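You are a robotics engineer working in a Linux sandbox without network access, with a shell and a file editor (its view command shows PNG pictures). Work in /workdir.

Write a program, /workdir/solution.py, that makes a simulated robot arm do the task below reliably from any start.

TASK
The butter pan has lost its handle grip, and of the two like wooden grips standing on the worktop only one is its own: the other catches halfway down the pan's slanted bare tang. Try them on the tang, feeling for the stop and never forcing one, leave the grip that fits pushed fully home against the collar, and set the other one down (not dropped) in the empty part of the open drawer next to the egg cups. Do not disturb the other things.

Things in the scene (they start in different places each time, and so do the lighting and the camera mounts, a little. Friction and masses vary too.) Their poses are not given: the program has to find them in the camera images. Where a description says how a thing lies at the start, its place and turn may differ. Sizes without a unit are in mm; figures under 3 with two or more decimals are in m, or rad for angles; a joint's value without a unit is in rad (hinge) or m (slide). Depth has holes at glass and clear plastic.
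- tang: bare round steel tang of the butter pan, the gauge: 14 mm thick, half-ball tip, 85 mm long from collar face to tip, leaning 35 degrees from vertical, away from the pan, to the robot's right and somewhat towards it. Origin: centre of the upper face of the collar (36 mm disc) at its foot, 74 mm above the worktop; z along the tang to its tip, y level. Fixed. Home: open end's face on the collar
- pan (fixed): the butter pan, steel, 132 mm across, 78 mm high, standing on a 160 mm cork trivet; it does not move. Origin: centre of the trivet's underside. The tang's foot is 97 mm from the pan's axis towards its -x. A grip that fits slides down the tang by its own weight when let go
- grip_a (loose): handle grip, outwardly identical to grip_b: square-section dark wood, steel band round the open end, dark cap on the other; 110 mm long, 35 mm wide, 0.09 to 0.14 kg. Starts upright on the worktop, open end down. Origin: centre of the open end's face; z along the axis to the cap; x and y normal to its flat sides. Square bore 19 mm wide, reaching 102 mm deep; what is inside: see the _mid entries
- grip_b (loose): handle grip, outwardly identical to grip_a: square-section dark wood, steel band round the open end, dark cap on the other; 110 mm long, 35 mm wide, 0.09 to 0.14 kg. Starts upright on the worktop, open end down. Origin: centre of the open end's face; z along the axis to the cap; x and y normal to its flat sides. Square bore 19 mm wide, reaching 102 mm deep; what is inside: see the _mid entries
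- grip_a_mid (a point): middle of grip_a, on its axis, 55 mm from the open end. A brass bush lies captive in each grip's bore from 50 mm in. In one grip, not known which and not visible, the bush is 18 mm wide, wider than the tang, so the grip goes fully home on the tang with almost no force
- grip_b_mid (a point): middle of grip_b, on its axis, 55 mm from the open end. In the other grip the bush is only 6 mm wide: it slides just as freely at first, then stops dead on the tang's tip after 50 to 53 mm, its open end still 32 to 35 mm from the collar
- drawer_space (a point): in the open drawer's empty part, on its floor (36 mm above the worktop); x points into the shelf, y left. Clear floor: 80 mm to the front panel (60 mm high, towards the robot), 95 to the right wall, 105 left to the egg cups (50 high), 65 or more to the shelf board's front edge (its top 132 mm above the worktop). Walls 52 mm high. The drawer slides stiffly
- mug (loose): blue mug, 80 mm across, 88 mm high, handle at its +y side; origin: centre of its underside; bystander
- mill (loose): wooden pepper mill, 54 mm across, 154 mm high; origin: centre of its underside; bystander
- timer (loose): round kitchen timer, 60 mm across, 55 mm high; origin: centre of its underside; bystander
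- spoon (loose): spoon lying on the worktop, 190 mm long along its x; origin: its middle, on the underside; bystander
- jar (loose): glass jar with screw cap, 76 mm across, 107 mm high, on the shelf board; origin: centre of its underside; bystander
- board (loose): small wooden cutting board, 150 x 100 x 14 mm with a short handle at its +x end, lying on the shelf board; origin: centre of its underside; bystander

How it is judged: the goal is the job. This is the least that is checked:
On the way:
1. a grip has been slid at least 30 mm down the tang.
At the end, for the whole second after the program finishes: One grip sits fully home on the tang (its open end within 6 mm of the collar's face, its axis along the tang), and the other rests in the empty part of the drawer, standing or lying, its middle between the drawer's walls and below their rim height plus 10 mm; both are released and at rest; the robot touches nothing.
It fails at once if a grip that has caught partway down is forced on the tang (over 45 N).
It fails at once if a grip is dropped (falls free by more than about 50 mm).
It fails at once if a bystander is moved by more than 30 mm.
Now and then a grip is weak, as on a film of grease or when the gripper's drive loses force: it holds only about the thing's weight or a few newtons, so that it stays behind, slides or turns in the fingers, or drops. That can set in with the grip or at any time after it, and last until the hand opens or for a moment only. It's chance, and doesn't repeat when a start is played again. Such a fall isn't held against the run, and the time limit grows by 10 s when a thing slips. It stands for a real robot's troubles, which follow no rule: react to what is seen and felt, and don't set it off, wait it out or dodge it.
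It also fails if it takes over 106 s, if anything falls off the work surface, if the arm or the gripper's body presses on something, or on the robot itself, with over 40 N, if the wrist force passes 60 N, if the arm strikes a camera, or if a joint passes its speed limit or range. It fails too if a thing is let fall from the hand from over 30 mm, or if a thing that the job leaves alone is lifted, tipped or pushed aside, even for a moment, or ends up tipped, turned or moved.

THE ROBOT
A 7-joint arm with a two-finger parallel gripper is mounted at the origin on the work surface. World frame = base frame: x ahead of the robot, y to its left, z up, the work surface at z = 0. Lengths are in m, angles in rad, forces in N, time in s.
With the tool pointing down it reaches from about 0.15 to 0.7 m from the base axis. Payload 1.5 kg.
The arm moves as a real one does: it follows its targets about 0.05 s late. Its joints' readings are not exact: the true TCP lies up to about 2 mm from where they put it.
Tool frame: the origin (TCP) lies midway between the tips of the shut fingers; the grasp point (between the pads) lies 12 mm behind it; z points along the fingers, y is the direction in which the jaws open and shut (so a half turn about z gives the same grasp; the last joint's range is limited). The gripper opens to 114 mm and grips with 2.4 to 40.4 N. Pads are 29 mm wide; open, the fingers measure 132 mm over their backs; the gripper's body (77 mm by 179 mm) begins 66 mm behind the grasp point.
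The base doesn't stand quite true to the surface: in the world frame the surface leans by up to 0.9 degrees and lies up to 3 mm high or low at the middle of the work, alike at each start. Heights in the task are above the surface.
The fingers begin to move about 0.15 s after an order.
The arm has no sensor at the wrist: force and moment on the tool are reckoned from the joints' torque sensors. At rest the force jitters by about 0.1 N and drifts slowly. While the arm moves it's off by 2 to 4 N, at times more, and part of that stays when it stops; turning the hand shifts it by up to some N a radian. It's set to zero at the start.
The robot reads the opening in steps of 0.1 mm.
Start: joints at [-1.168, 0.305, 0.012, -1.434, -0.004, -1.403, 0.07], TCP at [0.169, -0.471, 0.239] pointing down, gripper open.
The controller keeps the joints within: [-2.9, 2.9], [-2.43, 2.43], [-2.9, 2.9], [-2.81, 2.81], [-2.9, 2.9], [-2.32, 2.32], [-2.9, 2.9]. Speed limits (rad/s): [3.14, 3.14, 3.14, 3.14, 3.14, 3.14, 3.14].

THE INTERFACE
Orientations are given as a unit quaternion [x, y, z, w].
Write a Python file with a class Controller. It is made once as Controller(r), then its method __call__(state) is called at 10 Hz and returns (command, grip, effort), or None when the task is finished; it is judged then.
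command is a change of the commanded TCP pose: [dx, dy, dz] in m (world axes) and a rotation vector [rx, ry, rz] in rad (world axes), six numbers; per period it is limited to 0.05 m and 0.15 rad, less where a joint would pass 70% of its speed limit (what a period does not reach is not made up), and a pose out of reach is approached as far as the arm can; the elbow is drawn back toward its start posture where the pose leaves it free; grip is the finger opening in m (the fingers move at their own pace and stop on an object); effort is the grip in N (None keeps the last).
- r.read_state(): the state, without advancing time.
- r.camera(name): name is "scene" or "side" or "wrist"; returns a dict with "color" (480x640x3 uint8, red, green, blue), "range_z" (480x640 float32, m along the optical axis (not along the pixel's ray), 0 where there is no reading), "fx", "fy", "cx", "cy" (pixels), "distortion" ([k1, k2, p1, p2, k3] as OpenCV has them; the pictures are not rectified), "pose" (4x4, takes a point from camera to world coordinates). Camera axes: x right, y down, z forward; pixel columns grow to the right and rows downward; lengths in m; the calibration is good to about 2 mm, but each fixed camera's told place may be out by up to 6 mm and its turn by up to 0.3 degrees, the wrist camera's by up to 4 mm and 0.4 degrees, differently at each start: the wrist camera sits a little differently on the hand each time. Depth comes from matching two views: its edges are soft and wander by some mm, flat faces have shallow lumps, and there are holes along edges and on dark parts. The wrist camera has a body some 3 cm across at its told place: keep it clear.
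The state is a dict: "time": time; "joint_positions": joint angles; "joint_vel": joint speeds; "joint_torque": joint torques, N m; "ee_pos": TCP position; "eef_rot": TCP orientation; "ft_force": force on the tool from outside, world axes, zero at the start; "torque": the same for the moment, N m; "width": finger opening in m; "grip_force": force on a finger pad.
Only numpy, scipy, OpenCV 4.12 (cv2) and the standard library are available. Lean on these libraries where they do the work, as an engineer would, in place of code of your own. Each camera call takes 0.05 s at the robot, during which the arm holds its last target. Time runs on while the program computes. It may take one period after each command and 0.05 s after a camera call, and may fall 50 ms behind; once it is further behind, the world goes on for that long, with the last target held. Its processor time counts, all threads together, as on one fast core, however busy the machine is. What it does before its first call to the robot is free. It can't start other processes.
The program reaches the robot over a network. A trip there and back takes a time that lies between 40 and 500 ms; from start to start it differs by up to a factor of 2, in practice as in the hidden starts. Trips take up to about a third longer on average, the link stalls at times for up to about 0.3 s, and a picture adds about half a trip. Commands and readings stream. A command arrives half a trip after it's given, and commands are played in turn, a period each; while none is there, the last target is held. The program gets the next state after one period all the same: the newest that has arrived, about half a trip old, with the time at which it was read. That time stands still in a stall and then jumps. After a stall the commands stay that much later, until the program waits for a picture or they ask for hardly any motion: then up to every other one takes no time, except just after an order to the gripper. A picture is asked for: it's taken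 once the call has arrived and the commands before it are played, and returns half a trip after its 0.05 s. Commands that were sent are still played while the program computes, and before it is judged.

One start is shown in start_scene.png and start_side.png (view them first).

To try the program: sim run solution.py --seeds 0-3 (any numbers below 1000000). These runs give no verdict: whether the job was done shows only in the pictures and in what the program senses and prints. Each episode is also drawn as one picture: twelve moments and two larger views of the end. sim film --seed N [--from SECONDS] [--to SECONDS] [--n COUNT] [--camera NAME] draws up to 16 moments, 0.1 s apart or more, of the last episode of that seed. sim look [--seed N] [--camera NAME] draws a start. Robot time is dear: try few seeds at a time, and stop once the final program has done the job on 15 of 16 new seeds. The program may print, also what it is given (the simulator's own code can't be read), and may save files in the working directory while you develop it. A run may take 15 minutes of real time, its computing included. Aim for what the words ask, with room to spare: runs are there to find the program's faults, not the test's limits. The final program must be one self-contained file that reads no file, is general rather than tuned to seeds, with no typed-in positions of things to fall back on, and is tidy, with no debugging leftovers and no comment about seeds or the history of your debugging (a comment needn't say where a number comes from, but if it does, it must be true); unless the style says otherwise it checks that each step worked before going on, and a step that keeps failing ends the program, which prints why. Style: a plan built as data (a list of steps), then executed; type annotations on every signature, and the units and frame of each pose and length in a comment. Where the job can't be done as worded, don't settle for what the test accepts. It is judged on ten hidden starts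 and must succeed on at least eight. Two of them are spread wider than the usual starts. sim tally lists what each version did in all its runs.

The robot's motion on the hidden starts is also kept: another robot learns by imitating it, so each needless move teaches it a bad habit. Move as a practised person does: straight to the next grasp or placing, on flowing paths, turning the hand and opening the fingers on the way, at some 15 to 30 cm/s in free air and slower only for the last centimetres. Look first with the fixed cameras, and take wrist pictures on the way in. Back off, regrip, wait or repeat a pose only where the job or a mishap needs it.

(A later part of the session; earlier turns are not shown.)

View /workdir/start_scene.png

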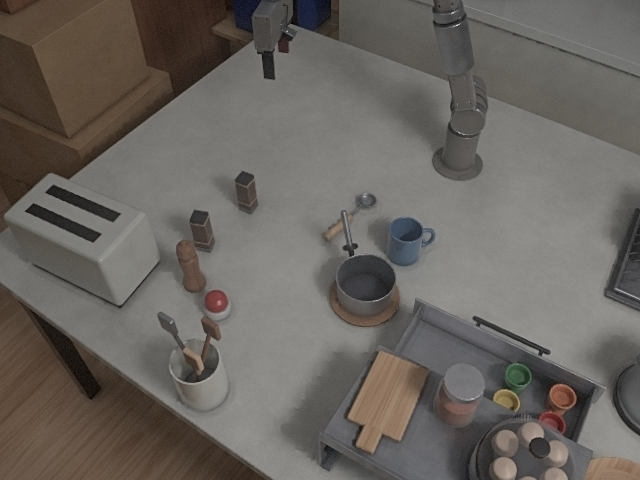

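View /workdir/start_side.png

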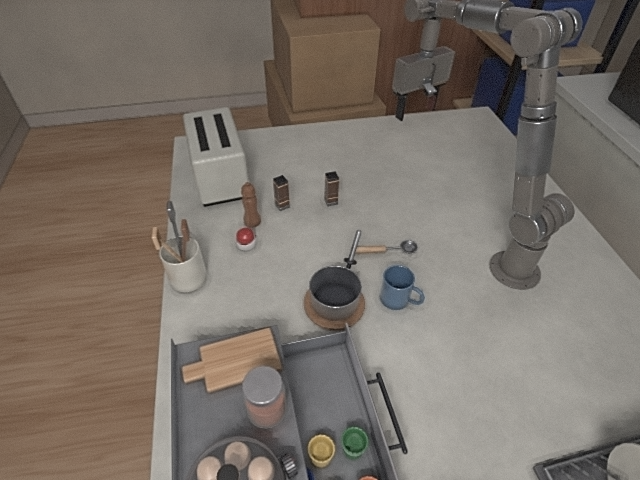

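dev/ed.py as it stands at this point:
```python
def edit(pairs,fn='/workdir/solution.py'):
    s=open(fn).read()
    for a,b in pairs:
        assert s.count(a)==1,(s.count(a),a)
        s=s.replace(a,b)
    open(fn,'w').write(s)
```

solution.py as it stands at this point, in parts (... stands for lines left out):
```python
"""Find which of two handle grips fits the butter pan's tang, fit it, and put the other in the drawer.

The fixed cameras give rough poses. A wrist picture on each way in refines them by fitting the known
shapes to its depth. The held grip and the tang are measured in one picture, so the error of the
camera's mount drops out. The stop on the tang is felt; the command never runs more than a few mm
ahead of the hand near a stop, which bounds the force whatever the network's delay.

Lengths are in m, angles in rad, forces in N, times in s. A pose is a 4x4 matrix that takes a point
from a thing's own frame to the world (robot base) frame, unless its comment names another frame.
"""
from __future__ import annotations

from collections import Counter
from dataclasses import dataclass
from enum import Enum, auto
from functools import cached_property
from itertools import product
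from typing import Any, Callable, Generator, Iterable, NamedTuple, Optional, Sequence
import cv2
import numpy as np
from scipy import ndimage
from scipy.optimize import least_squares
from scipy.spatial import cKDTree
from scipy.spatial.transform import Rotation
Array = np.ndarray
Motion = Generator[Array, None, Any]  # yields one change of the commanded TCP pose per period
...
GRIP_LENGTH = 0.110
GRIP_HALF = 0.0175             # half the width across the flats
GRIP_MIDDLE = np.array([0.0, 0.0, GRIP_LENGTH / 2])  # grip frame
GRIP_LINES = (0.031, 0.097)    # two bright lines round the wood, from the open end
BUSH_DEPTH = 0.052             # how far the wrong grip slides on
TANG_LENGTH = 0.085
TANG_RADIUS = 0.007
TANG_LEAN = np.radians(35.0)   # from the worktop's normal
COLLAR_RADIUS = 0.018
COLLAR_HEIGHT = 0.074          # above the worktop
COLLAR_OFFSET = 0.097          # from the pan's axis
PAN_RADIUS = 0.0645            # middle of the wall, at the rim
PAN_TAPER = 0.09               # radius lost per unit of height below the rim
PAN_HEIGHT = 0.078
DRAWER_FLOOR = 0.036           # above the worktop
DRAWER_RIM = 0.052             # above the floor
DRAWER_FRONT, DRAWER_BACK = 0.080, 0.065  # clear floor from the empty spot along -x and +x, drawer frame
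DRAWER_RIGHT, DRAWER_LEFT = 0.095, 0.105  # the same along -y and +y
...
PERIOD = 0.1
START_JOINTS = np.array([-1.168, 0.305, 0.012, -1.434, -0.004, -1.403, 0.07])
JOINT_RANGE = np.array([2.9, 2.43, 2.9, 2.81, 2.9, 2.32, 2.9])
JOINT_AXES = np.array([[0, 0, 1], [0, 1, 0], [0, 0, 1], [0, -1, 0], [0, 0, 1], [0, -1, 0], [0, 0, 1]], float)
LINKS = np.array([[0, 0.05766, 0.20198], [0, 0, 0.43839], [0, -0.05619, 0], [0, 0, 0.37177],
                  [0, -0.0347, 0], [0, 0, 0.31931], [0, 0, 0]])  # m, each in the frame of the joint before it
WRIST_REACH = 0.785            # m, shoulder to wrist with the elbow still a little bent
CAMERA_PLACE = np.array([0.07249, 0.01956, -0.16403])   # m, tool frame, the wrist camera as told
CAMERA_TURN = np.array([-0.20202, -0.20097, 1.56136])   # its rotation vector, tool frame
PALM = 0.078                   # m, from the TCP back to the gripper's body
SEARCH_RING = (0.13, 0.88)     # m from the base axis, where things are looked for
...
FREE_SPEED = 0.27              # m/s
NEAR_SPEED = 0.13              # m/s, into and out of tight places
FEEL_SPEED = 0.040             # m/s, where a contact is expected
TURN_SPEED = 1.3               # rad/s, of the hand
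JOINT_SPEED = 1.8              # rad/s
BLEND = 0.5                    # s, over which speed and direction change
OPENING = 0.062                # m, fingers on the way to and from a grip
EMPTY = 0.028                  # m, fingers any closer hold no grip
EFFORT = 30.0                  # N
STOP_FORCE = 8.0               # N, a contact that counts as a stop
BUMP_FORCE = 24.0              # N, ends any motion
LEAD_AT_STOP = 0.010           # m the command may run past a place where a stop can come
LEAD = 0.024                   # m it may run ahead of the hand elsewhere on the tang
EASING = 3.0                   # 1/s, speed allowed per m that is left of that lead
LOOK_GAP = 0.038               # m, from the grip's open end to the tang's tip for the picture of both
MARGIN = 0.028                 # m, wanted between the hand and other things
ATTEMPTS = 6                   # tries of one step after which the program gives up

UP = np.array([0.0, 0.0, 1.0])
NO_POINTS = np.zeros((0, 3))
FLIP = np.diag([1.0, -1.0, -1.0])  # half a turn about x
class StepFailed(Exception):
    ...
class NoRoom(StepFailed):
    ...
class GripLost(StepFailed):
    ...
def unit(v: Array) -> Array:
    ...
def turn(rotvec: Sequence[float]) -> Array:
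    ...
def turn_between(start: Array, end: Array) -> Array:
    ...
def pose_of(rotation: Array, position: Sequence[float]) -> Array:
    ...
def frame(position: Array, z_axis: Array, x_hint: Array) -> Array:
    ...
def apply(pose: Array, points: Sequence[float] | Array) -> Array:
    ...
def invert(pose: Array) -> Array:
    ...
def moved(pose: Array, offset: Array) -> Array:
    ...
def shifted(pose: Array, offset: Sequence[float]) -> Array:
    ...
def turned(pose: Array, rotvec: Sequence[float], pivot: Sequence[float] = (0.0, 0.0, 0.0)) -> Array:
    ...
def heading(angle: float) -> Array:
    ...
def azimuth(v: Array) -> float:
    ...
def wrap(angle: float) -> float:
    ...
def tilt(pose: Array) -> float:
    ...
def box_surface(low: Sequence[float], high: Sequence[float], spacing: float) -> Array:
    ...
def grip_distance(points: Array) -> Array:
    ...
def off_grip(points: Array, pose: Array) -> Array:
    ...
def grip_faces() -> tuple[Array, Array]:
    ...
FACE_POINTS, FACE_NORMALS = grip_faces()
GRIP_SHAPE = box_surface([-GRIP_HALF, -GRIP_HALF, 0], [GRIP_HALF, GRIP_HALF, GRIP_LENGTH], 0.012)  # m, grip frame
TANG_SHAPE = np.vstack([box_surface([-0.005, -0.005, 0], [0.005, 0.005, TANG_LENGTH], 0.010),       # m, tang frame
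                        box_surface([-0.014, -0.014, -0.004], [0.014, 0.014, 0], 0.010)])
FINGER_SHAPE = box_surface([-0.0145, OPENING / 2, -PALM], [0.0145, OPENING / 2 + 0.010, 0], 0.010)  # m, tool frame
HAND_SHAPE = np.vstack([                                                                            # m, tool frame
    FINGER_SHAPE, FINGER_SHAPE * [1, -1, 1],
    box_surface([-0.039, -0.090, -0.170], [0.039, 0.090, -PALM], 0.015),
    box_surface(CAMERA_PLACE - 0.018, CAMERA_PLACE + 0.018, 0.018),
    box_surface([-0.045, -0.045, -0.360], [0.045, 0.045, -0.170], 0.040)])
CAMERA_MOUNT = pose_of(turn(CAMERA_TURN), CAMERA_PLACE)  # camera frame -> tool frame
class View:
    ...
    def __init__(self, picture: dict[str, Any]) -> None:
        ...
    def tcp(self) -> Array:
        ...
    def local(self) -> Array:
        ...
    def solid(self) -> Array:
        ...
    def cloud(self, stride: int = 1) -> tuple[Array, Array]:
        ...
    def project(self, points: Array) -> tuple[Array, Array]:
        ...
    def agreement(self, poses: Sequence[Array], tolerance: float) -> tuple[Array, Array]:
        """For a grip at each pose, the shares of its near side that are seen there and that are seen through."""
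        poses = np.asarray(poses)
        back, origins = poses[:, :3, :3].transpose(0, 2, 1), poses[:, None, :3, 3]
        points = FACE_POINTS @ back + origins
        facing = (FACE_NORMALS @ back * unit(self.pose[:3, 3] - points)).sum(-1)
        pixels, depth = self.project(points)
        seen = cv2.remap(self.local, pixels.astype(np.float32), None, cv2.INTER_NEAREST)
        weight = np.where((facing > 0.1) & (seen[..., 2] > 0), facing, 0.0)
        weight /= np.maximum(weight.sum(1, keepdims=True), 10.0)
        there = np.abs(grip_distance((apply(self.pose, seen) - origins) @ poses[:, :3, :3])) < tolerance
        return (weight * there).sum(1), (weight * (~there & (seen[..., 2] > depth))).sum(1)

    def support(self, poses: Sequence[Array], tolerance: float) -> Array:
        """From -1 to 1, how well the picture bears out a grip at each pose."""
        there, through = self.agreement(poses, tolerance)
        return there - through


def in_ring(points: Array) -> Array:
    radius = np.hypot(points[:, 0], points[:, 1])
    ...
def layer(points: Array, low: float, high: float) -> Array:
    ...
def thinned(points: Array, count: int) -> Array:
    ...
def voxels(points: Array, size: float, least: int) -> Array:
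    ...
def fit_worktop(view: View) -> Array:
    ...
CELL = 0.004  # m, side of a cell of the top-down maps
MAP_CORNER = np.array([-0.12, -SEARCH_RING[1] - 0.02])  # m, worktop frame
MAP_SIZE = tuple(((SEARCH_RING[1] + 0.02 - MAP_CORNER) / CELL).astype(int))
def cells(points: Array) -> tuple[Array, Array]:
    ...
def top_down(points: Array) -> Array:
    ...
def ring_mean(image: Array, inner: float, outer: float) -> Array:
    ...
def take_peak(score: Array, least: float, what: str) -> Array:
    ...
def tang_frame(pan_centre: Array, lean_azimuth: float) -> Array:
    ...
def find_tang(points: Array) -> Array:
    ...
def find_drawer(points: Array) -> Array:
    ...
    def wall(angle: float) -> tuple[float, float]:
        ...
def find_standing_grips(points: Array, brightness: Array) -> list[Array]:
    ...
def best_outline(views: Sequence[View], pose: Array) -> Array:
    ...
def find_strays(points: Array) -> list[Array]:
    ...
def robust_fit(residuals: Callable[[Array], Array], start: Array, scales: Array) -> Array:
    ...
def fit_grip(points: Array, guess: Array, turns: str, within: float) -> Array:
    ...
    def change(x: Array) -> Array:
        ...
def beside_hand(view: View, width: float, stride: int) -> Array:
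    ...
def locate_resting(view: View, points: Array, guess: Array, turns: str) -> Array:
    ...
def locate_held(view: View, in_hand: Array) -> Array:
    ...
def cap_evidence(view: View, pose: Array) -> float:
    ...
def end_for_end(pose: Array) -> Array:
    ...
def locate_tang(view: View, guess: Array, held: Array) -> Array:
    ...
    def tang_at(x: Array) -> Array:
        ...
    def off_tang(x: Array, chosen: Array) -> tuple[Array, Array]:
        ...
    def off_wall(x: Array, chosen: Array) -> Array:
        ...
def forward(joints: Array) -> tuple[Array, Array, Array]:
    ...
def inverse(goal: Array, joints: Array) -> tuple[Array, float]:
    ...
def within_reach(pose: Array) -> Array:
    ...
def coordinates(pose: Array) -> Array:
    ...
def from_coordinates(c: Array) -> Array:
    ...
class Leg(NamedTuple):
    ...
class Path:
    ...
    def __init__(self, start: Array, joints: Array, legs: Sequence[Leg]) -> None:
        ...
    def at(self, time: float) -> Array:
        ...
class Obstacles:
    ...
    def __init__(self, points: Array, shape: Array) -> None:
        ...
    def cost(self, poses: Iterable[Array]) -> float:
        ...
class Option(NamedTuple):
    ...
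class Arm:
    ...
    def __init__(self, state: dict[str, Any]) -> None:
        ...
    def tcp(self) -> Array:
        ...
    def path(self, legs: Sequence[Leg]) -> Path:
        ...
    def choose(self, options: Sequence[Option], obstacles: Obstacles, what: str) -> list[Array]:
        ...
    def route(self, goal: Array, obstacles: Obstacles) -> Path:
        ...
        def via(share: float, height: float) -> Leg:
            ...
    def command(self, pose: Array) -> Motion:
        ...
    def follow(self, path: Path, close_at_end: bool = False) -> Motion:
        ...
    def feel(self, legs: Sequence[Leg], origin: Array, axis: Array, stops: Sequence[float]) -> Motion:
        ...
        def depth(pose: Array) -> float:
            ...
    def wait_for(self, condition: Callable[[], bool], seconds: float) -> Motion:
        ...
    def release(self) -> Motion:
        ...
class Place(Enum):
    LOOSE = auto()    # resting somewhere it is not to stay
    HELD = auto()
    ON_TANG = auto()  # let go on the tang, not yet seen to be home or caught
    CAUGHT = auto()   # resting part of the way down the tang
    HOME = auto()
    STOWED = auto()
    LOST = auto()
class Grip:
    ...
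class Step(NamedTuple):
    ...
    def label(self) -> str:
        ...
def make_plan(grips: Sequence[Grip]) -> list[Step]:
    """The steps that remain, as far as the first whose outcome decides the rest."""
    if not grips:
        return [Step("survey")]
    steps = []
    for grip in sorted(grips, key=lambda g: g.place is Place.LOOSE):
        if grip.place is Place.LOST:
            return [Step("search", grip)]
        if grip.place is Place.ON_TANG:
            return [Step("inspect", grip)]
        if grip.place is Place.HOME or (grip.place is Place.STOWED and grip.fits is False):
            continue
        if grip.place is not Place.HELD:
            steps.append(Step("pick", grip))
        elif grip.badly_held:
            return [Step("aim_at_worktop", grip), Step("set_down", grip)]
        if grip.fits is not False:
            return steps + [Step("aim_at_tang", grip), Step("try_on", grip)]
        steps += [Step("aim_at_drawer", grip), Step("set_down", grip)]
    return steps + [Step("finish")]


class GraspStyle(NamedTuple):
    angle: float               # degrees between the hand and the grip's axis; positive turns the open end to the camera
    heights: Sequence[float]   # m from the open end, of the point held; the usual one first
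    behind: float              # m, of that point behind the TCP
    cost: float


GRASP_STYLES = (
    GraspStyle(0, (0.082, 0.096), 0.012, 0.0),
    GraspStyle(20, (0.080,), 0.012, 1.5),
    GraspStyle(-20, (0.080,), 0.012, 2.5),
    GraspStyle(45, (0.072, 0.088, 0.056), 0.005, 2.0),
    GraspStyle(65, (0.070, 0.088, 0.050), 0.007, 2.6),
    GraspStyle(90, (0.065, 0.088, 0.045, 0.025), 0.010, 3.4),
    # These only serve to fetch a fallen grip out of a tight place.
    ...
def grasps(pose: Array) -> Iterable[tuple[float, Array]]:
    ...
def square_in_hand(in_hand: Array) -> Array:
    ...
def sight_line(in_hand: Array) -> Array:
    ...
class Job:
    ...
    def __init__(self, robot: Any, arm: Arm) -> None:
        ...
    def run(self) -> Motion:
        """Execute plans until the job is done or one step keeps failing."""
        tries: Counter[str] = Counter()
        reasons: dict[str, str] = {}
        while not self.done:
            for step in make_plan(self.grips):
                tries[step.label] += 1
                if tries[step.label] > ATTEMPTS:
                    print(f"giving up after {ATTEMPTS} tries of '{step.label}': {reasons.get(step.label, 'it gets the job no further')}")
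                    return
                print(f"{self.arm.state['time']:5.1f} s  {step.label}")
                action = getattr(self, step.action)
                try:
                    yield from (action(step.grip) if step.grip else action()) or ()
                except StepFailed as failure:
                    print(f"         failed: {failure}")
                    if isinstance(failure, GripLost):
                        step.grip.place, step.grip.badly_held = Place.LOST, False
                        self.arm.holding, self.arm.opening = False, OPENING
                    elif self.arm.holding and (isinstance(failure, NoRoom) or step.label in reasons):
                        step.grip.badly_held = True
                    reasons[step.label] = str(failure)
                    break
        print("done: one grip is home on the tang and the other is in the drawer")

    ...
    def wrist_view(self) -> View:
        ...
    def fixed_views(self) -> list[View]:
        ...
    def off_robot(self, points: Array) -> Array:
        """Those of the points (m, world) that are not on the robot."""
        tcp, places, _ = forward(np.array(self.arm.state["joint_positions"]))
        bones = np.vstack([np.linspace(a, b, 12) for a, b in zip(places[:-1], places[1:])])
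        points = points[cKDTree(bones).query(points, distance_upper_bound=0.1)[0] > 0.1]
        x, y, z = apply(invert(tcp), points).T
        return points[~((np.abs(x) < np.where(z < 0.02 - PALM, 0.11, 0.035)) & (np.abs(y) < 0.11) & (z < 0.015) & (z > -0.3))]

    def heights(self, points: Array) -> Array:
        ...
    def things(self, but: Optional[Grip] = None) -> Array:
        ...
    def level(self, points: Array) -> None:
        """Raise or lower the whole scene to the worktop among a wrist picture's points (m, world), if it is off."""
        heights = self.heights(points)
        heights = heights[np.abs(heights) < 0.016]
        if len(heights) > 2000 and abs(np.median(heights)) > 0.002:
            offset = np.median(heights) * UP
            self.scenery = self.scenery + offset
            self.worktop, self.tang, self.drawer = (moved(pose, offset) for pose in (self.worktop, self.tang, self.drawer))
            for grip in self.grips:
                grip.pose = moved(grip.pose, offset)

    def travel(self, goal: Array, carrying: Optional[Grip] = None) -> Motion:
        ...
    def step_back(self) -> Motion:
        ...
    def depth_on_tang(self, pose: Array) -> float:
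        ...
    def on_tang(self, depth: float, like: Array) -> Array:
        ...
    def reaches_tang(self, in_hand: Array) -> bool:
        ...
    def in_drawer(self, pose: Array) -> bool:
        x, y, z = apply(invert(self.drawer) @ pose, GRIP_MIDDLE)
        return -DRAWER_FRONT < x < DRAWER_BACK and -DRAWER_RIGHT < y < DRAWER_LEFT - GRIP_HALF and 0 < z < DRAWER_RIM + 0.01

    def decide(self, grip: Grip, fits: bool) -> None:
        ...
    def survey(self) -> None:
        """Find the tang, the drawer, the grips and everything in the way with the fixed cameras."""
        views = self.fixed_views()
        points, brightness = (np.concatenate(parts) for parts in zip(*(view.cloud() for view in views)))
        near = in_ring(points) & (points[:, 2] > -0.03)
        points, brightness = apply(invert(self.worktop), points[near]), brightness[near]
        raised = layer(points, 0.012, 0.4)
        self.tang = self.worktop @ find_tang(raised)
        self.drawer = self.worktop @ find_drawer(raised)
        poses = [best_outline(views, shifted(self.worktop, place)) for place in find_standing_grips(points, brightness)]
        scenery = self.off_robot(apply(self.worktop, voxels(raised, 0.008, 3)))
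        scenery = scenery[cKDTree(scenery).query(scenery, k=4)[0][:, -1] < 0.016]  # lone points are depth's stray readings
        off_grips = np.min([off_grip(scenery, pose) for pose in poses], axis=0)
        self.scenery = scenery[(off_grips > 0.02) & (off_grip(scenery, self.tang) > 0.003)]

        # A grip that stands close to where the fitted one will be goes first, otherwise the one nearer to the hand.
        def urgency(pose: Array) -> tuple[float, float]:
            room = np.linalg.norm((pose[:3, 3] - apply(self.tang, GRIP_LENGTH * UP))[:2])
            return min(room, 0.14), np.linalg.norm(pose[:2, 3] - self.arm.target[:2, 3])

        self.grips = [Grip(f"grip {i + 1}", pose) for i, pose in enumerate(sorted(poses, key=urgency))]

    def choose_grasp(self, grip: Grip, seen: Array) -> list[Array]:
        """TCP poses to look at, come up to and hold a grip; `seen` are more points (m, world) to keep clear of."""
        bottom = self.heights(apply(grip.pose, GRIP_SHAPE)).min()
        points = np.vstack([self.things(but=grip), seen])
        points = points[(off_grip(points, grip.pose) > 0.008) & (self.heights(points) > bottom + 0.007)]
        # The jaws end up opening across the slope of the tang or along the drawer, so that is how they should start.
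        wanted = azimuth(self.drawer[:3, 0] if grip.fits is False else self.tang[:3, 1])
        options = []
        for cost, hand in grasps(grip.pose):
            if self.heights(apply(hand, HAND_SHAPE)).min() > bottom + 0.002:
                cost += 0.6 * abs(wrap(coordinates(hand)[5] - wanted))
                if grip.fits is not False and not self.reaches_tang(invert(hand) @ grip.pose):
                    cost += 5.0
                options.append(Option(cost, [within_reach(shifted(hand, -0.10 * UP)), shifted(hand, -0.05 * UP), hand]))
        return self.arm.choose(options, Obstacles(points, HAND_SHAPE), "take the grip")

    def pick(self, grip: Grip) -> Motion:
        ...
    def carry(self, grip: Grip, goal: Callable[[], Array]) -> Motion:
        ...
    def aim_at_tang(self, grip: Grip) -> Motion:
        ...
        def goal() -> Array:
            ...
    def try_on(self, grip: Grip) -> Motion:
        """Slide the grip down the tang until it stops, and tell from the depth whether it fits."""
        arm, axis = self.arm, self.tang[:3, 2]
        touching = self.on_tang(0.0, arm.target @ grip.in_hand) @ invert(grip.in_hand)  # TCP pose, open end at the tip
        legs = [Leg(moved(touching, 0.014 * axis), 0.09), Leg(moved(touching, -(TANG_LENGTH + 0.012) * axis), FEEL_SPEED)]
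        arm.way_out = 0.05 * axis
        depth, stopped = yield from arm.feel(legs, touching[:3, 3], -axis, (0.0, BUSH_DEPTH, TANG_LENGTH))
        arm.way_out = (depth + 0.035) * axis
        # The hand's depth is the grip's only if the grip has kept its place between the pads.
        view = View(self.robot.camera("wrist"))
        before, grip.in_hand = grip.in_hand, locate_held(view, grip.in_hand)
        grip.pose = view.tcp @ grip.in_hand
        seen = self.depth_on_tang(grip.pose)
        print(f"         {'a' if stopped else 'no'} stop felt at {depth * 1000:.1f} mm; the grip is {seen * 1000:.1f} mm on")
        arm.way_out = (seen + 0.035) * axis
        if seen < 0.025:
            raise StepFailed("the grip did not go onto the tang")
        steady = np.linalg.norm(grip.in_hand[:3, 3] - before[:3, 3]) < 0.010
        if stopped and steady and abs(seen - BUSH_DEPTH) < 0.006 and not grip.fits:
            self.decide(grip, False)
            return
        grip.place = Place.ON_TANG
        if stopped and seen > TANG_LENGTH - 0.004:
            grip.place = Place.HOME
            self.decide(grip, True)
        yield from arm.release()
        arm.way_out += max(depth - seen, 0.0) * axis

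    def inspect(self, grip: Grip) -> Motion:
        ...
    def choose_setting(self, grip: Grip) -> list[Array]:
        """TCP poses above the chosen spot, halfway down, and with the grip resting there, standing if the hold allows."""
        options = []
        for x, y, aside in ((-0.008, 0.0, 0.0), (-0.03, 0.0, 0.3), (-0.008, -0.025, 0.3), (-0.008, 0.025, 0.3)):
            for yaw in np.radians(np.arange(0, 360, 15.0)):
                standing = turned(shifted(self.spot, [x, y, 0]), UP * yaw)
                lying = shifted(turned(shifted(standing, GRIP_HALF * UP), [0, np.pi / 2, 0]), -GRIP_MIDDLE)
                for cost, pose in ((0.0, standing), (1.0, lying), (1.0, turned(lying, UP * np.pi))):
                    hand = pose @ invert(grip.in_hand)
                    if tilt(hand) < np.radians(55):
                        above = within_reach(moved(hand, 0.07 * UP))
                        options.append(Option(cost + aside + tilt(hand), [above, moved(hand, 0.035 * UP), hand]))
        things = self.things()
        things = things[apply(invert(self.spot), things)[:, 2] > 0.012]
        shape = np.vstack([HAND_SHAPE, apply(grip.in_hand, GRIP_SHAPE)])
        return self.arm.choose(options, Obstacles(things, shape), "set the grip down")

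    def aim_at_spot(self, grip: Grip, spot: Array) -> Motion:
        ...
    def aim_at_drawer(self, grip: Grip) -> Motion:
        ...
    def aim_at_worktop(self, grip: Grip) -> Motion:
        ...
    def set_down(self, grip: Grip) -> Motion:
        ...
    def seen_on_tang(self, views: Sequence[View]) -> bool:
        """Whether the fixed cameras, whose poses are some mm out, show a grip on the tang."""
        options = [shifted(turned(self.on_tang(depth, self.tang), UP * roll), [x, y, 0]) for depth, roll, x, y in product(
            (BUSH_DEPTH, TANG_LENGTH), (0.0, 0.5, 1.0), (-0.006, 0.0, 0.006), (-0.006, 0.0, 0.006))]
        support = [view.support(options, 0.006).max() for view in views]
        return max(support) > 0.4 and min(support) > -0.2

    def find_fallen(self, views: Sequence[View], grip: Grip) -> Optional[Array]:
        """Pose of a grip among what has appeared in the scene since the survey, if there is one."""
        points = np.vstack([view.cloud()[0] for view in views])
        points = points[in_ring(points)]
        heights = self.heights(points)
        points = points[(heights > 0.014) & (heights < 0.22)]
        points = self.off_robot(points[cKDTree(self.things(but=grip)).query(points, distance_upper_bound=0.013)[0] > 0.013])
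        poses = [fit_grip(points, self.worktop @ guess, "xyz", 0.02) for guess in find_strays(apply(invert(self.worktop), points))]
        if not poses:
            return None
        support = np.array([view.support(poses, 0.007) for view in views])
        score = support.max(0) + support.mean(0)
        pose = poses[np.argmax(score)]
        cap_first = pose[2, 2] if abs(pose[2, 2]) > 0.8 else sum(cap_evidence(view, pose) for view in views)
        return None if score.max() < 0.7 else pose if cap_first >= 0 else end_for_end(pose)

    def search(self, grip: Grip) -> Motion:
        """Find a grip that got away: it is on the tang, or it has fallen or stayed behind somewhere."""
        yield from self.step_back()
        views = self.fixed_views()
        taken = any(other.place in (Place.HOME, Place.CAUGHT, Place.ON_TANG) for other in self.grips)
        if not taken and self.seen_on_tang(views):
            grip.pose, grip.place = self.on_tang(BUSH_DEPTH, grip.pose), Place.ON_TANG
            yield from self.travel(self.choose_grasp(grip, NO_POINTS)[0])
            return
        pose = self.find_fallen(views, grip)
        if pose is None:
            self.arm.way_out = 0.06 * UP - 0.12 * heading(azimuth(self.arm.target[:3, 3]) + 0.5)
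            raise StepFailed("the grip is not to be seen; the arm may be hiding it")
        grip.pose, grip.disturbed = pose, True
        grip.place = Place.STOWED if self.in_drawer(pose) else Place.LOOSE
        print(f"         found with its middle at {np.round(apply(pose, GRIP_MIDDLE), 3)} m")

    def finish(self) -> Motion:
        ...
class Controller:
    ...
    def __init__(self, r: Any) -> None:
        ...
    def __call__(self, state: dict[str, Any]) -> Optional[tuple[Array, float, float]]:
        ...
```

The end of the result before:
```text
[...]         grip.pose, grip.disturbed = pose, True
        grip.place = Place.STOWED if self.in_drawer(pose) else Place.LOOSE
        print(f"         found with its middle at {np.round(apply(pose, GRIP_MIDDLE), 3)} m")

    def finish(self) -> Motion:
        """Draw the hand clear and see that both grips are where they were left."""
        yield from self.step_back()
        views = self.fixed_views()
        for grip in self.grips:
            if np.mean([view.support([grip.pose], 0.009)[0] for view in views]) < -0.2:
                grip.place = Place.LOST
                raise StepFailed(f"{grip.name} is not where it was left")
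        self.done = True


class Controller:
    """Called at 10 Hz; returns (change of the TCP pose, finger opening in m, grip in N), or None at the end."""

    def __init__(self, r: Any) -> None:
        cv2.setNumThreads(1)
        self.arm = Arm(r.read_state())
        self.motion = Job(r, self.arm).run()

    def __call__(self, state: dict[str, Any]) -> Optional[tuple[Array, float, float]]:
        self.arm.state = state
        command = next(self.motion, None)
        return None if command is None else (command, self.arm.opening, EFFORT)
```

```bash
cd /workdir; cat > dev/e9.py <<'E'
from ed import edit
edit([
("key=lambda g: g.place is Place.LOOSE):","key=lambda g: g.place in (Place.LOOSE, Place.STOWED)):  # the hand and the tang first"),
("LEAD = 0.024 ","LEAD = 0.019 "),
("""        for x, y, aside in ((-0.008, 0.0, 0.0), (-0.03, 0.0, 0.3), (-0.008, -0.025, 0.3), (-0.008, 0.025, 0.3)):
""","""        for x, y, aside in SETTING_PLACES:
"""),
("class GraspStyle(","""# Where a grip may be set down: x and y (m) in the frame of the chosen spot, and a cost.
SETTING_PLACES = ((-0.008, 0.0, 0.0), (-0.03, 0.0, 0.3), (-0.008, -0.025, 0.3), (-0.008, 0.025, 0.3),
                  (-0.008, -0.05, 0.8), (-0.008, 0.05, 0.8))


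class GraspStyle("""),
("""            self.arm.way_out = 0.06 * UP - 0.12 * heading(azimuth(self.arm.target[:3, 3]) + 0.5)
            raise StepFailed("the grip is not to be seen; the arm may be hiding it")
""","""            yield from self.travel(forward(START_JOINTS)[0])  # where the arm hides nothing
            raise StepFailed("the grip is not to be seen")
"""),
("# The jaws end up opening across the slope of the tang or along the drawer, so that is how they should start.",
 "# The hand had best start with the yaw it is to have at the tang or in the drawer."),
("""                    print(f"giving up after {ATTEMPTS} tries of '{step.label}': {reasons.get(step.label, 'it gets the job no further')}")
""","""                    reason = reasons.get(step.label, "it gets the job no further")
                    print(f"giving up after {ATTEMPTS} tries of '{step.label}': {reason}")
"""),
("""        x, y, z = apply(invert(tcp), points).T
        return points[~((np.abs(x) < np.where(z < 0.02 - PALM, 0.11, 0.035)) & (np.abs(y) < 0.11) & (z < 0.015) & (z > -0.3))]
""","""        x, y, z = apply(invert(tcp), points).T
        on_hand = (np.abs(x) < np.where(z < 0.02 - PALM, 0.11, 0.035)) & (np.abs(y) < 0.11) & (z < 0.015) & (z > -0.3)
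        return points[~on_hand]
"""),
("""        points = self.off_robot(points[cKDTree(self.things(but=grip)).query(points, distance_upper_bound=0.013)[0] > 0.013])
        poses = [fit_grip(points, self.worktop @ guess, "xyz", 0.02) for guess in find_strays(apply(invert(self.worktop), points))]
""","""        new = cKDTree(self.things(but=grip)).query(points, distance_upper_bound=0.013)[0] > 0.013
        points = self.off_robot(points[new])
        guesses = find_strays(apply(invert(self.worktop), points))
        poses = [fit_grip(points, self.worktop @ guess, "xyz", 0.02) for guess in guesses]
"""),
("""        pose = poses[np.argmax(score)]
        cap_first""","""        if score.max() < 0.7:
            return None
        pose = poses[np.argmax(score)]
        cap_first"""),
("return None if score.max() < 0.7 else pose if cap_first >= 0 else end_for_end(pose)","return pose if cap_first >= 0 else end_for_end(pose)"),
("""            self.worktop, self.tang, self.drawer = (moved(pose, offset) for pose in (self.worktop, self.tang, self.drawer))
""","""            self.worktop, self.tang, self.drawer = (moved(p, offset) for p in (self.worktop, self.tang, self.drawer))
"""),
("""                options.append(Option(cost, [within_reach(shifted(hand, -0.10 * UP)), shifted(hand, -0.05 * UP), hand]))
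""","""                look, near = within_reach(shifted(hand, -0.10 * UP)), shifted(hand, -0.05 * UP)
                options.append(Option(cost, [look, near, hand]))
"""),
("""        return -DRAWER_FRONT < x < DRAWER_BACK and -DRAWER_RIGHT < y < DRAWER_LEFT - GRIP_HALF and 0 < z < DRAWER_RIM + 0.01
""","""        between_walls = -DRAWER_FRONT < x < DRAWER_BACK and -DRAWER_RIGHT < y < DRAWER_LEFT - GRIP_HALF
        return between_walls and 0 < z < DRAWER_RIM + 0.01
"""),
("""        legs = [Leg(moved(touching, 0.014 * axis), 0.09), Leg(moved(touching, -(TANG_LENGTH + 0.012) * axis), FEEL_SPEED)]
""","""        legs = [Leg(moved(touching, 0.014 * axis), 0.09),
                Leg(moved(touching, -(TANG_LENGTH + 0.012) * axis), FEEL_SPEED)]
"""),
("  # lone points are depth's stray readings","  # lone points are stray depth"),
("""        options = [shifted(turned(self.on_tang(depth, self.tang), UP * roll), [x, y, 0]) for depth, roll, x, y in product(
            (BUSH_DEPTH, TANG_LENGTH), (0.0, 0.5, 1.0), (-0.006, 0.0, 0.006), (-0.006, 0.0, 0.006))]
""","""        errors = (-0.006, 0.0, 0.006)  # m, across the tang
        options = [shifted(turned(self.on_tang(depth, self.tang), UP * roll), [x, y, 0])
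                   for depth, roll, x, y in product((BUSH_DEPTH, TANG_LENGTH), (0.0, 0.5, 1.0), errors, errors)]
"""),
])
E
python3 dev/e9.py; awk 'length>120{print FILENAME":"FNR": "$0}' solution.py; grep -n "agreement" solution.py
```

```text
solution.py:610:     """A TCP pose as position (m), lean (rotation vector x, y) and yaw, counted so that the last joint keeps its range."""
solution.py:723:             cost = path.duration + path.strain + obstacles.cost(path.at(t) for t in np.arange(0.3, path.duration, PERIOD))
solution.py:886:     """A grip's pose in the tool frame once the pads have centred it and turned two flats to them; its y is the tool's."""
solution.py:1144:         print(f"         {'a' if stopped else 'no'} stop felt at {depth * 1000:.1f} mm; the grip is {seen * 1000:.1f} mm on")
solution.py:1175:         """TCP poses above the chosen spot, halfway down, and with the grip resting there, standing if the hold allows."""
263:    def agreement(self, poses: Sequence[Array], tolerance: float) -> tuple[Array, Array]:
278:        there, through = self.agreement(poses, tolerance)
```

```bash
cd /workdir; cat > dev/e10.py <<'E'
from ed import edit
edit([
("and yaw, counted so that the last joint keeps its range.","and yaw, counted so as to suit the last joint."),
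("""            cost = path.duration + path.strain + obstacles.cost(path.at(t) for t in np.arange(0.3, path.duration, PERIOD))
""","""            passed = (path.at(time) for time in np.arange(0.3, path.duration, PERIOD))
            cost = path.duration + path.strain + obstacles.cost(passed)
"""),
("once the pads have centred it and turned two flats to them; its y is the tool's.","once the pads have centred and squared it; its y is the tool's."),
("""stop felt at {depth * 1000:.1f} mm; the grip is {seen * 1000:.1f} mm on")""","""stop felt at {depth * 1000:.1f} mm, grip seen {seen * 1000:.1f} mm on")"""),
("TCP poses above the chosen spot, halfway down, and with the grip resting there, standing if the hold allows.","TCP poses above the chosen spot, halfway down, and with the grip resting there, standing if it can."),
("""    def agreement(self, poses: Sequence[Array], tolerance: float) -> tuple[Array, Array]:
        \"\"\"For a grip at each pose, the shares of its near side that are seen there and that are seen through.\"\"\"
""","""    def support(self, poses: Sequence[Array], tolerance: float) -> Array:
        \"\"\"For a grip at each pose: the share of its near side seen within `tolerance` (m), less that seen through.\"\"\"
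"""),
("""        return (weight * there).sum(1), (weight * (~there & (seen[..., 2] > depth))).sum(1)

    def support(self, poses: Sequence[Array], tolerance: float) -> Array:
        \"\"\"From -1 to 1, how well the picture bears out a grip at each pose.\"\"\"
        there, through = self.agreement(poses, tolerance)
        return there - through
""","""        through = ~there & (seen[..., 2] > depth)
        return (weight * there).sum(1) - (weight * through).sum(1)
"""),
("""Lengths are in m, angles in rad, forces in N, times in s. A pose is a 4x4 matrix that takes a point
from a thing's own frame to the world (robot base) frame, unless its comment names another frame.""",
"""Lengths are in m, angles in rad, forces in N, times in s. Points are in the world (robot base) frame,
and a pose is a 4x4 matrix from a thing's own frame to the world, unless a comment names another frame."""),
("""camera's mount drops out. The stop on the tang is felt; the command never runs more than a few mm
ahead of the hand near a stop, which bounds the force whatever the network's delay.""",
"""camera's mount drops out. The stop on the tang is felt; the command never runs more than about a
centimetre past a place where it can come, which bounds the force whatever the network's delay."""),
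])
E
python3 dev/e10.py; awk 'length>120' solution.py; sim run solution.py --seeds 100-107
```

```text
        print(f"         {'a' if stopped else 'no'} stop felt at {depth * 1000:.1f} mm, grip seen {seen * 1000:.1f} mm on")
seed 100: ran (28.0 s, 1.23 s of it while the program computed)
  peaks (forces smoothed over 0.04 s; joint_speed as a share of its limit): {'wrist_N': 17.11, 'joint_speed': 0.33}
  printed:
      0.0 s  survey
      0.6 s  pick grip 1
      5.6 s  aim_at_tang grip 1
      8.2 s  try_on grip 1
             a stop felt at 84.5 mm, grip seen 84.5 mm on
             grip 1 fits
     14.1 s  pick grip 2
     19.7 s  aim_at_drawer grip 2
     22.5 s  set_down grip 2
     24.9 s  finish
    done: one grip is home on the tang and the other is in the drawer
seed 101: ran (29.15 s, 1.68 s of it while the program computed)
  peaks (forces smoothed over 0.04 s; joint_speed as a share of its limit): {'wrist_N': 21.69, 'joint_speed': 0.32}
  printed:
      0.0 s  survey
      0.8 s  pick grip 1
      5.9 s  aim_at_tang grip 1
      8.8 s  try_on grip 1
             a stop felt at 84.1 mm, grip seen 84.0 mm on
             grip 1 fits
     15.3 s  pick grip 2
     19.5 s  aim_at_drawer grip 2
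     23.6 s  set_down grip 2
     25.8 s  finish
    done: one grip is home on the tang and the other is in the drawer
seed 102: ran (27.5 s, 1.06 s of it while the program computed)
  peaks (forces smoothed over 0.04 s; joint_speed as a share of its limit): {'wrist_N': 17.93, 'joint_speed': 0.32}
  printed:
      0.0 s  survey
      0.6 s  pick grip 1
      5.2 s  aim_at_tang grip 1
      7.5 s  try_on grip 1
             a stop felt at 83.9 mm, grip seen 83.8 mm on
             grip 1 fits
     14.0 s  pick grip 2
     18.2 s  aim_at_drawer grip 2
     22.0 s  set_down grip 2
     24.3 s  finish
    done: one grip is home on the tang and the other is in the drawer
seed 103: ran (35.83 s, 2.29 s of it while the program computed)
  peaks (forces smoothed over 0.04 s; joint_speed as a share of its limit): {'wrist_N': 22.17, 'joint_speed': 0.32}
  printed:
      0.0 s  survey
      0.7 s  pick grip 1
      5.8 s  aim_at_tang grip 1
      7.8 s  try_on grip 1
             a stop felt at 53.1 mm, grip seen 52.9 mm on
             grip 1 catches
     12.0 s  aim_at_drawer grip 1
     16.3 s  set_down grip 1
     18.8 s  pick grip 2
     24.4 s  aim_at_tang grip 2
     26.2 s  try_on grip 2
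             a stop felt at 84.9 mm, grip seen 84.9 mm on
             grip 2 fits
     32.6 s  finish
    done: one grip is home on the tang and the other is in the drawer
seed 104: ran (27.99 s, 1.49 s of it while the program computed)
  peaks (forces smoothed over 0.04 s; joint_speed as a share of its limit): {'wrist_N': 19.42, 'joint_speed': 0.38}
  printed:
      0.0 s  survey
      0.8 s  pick grip 1
      5.8 s  aim_at_tang grip 1
      8.2 s  try_on grip 1
             a stop felt at 84.8 mm, grip seen 84.8 mm on
             grip 1 fits
     14.6 s  pick grip 2
     18.8 s  aim_at_drawer grip 2
     22.4 s  set_down grip 2
     24.7 s  finish
    done: one grip is home on the tang and the other is in the drawer
seed 105: ran (37.93 s, 1.66 s of it while the program computed)
  peaks (forces smoothed over 0.04 s; joint_speed as a share of its limit): {'wrist_N': 18.86, 'joint_speed': 0.37}
  printed:
      0.0 s  survey
      0.7 s  pick grip 1
      5.9 s  aim_at_tang grip 1
      7.8 s  try_on grip 1
             a stop felt at 53.6 mm, grip seen 53.6 mm on
             grip 1 catches
     12.1 s  aim_at_drawer grip 1
     16.8 s  set_down grip 1
     19.2 s  pick grip 2
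     25.5 s  aim_at_tang grip 2
     27.9 s  try_on grip 2
             a stop felt at 85.8 mm, grip seen 85.6 mm on
             grip 2 fits
     34.6 s  finish
    done: one grip is home on the tang and the other is in the drawer
seed 106: ran (28.35 s, 1.59 s of it while the program computed)
  peaks (forces smoothed over 0.04 s; joint_speed as a share of its limit): {'wrist_N': 25.97, 'joint_speed': 0.33}
  printed:
      0.0 s  survey
      0.6 s  pick grip 1
      5.2 s  aim_at_tang grip 1
      7.5 s  try_on grip 1
             a stop felt at 84.5 mm, grip seen 84.3 mm on
             grip 1 fits
     13.6 s  pick grip 2
     18.3 s  aim_at_drawer grip 2
     23.0 s  set_down grip 2
     25.3 s  finish
    done: one grip is home on the tang and the other is in the drawer
seed 107: ran (36.76 s, 2.23 s of it while the program computed)
  peaks (forces smoothed over 0.04 s; joint_speed as a share of its limit): {'wrist_N': 29.31, 'joint_speed': 0.38}
  printed:
      0.0 s  survey
      0.6 s  pick grip 1
      5.0 s  aim_at_tang grip 1
      8.4 s  try_on grip 1
             a stop felt at 60.8 mm, grip seen 52.9 mm on
             grip 1 catches
     13.1 s  aim_at_drawer grip 1
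     17.7 s  set_down grip 1
     19.9 s  pick grip 2
     26.0 s  aim_at_tang grip 2
     28.2 s  try_on grip 2
             a stop felt at 85.6 mm, grip seen 85.4 mm on
             grip 2 fits
     33.7 s  finish
    done: one grip is home on the tang and the other is in the drawer
seed 100 drawn, picture: /workdir/pics/film_41_100.png
seed 101 drawn, picture: /workdir/pics/film_41_101.png
seed 102 drawn, picture: /workdir/pics/film_41_102.png
seed 103 drawn, picture: /workdir/pics/film_41_103.png
seed 104 drawn, picture: /workdir/pics/film_41_104.png
seed 105 drawn, picture: /workdir/pics/film_41_105.png
seed 106 drawn, picture: /workdir/pics/film_41_106.png
seed 107 drawn, picture: /workdir/pics/film_41_107.png
8 run
```

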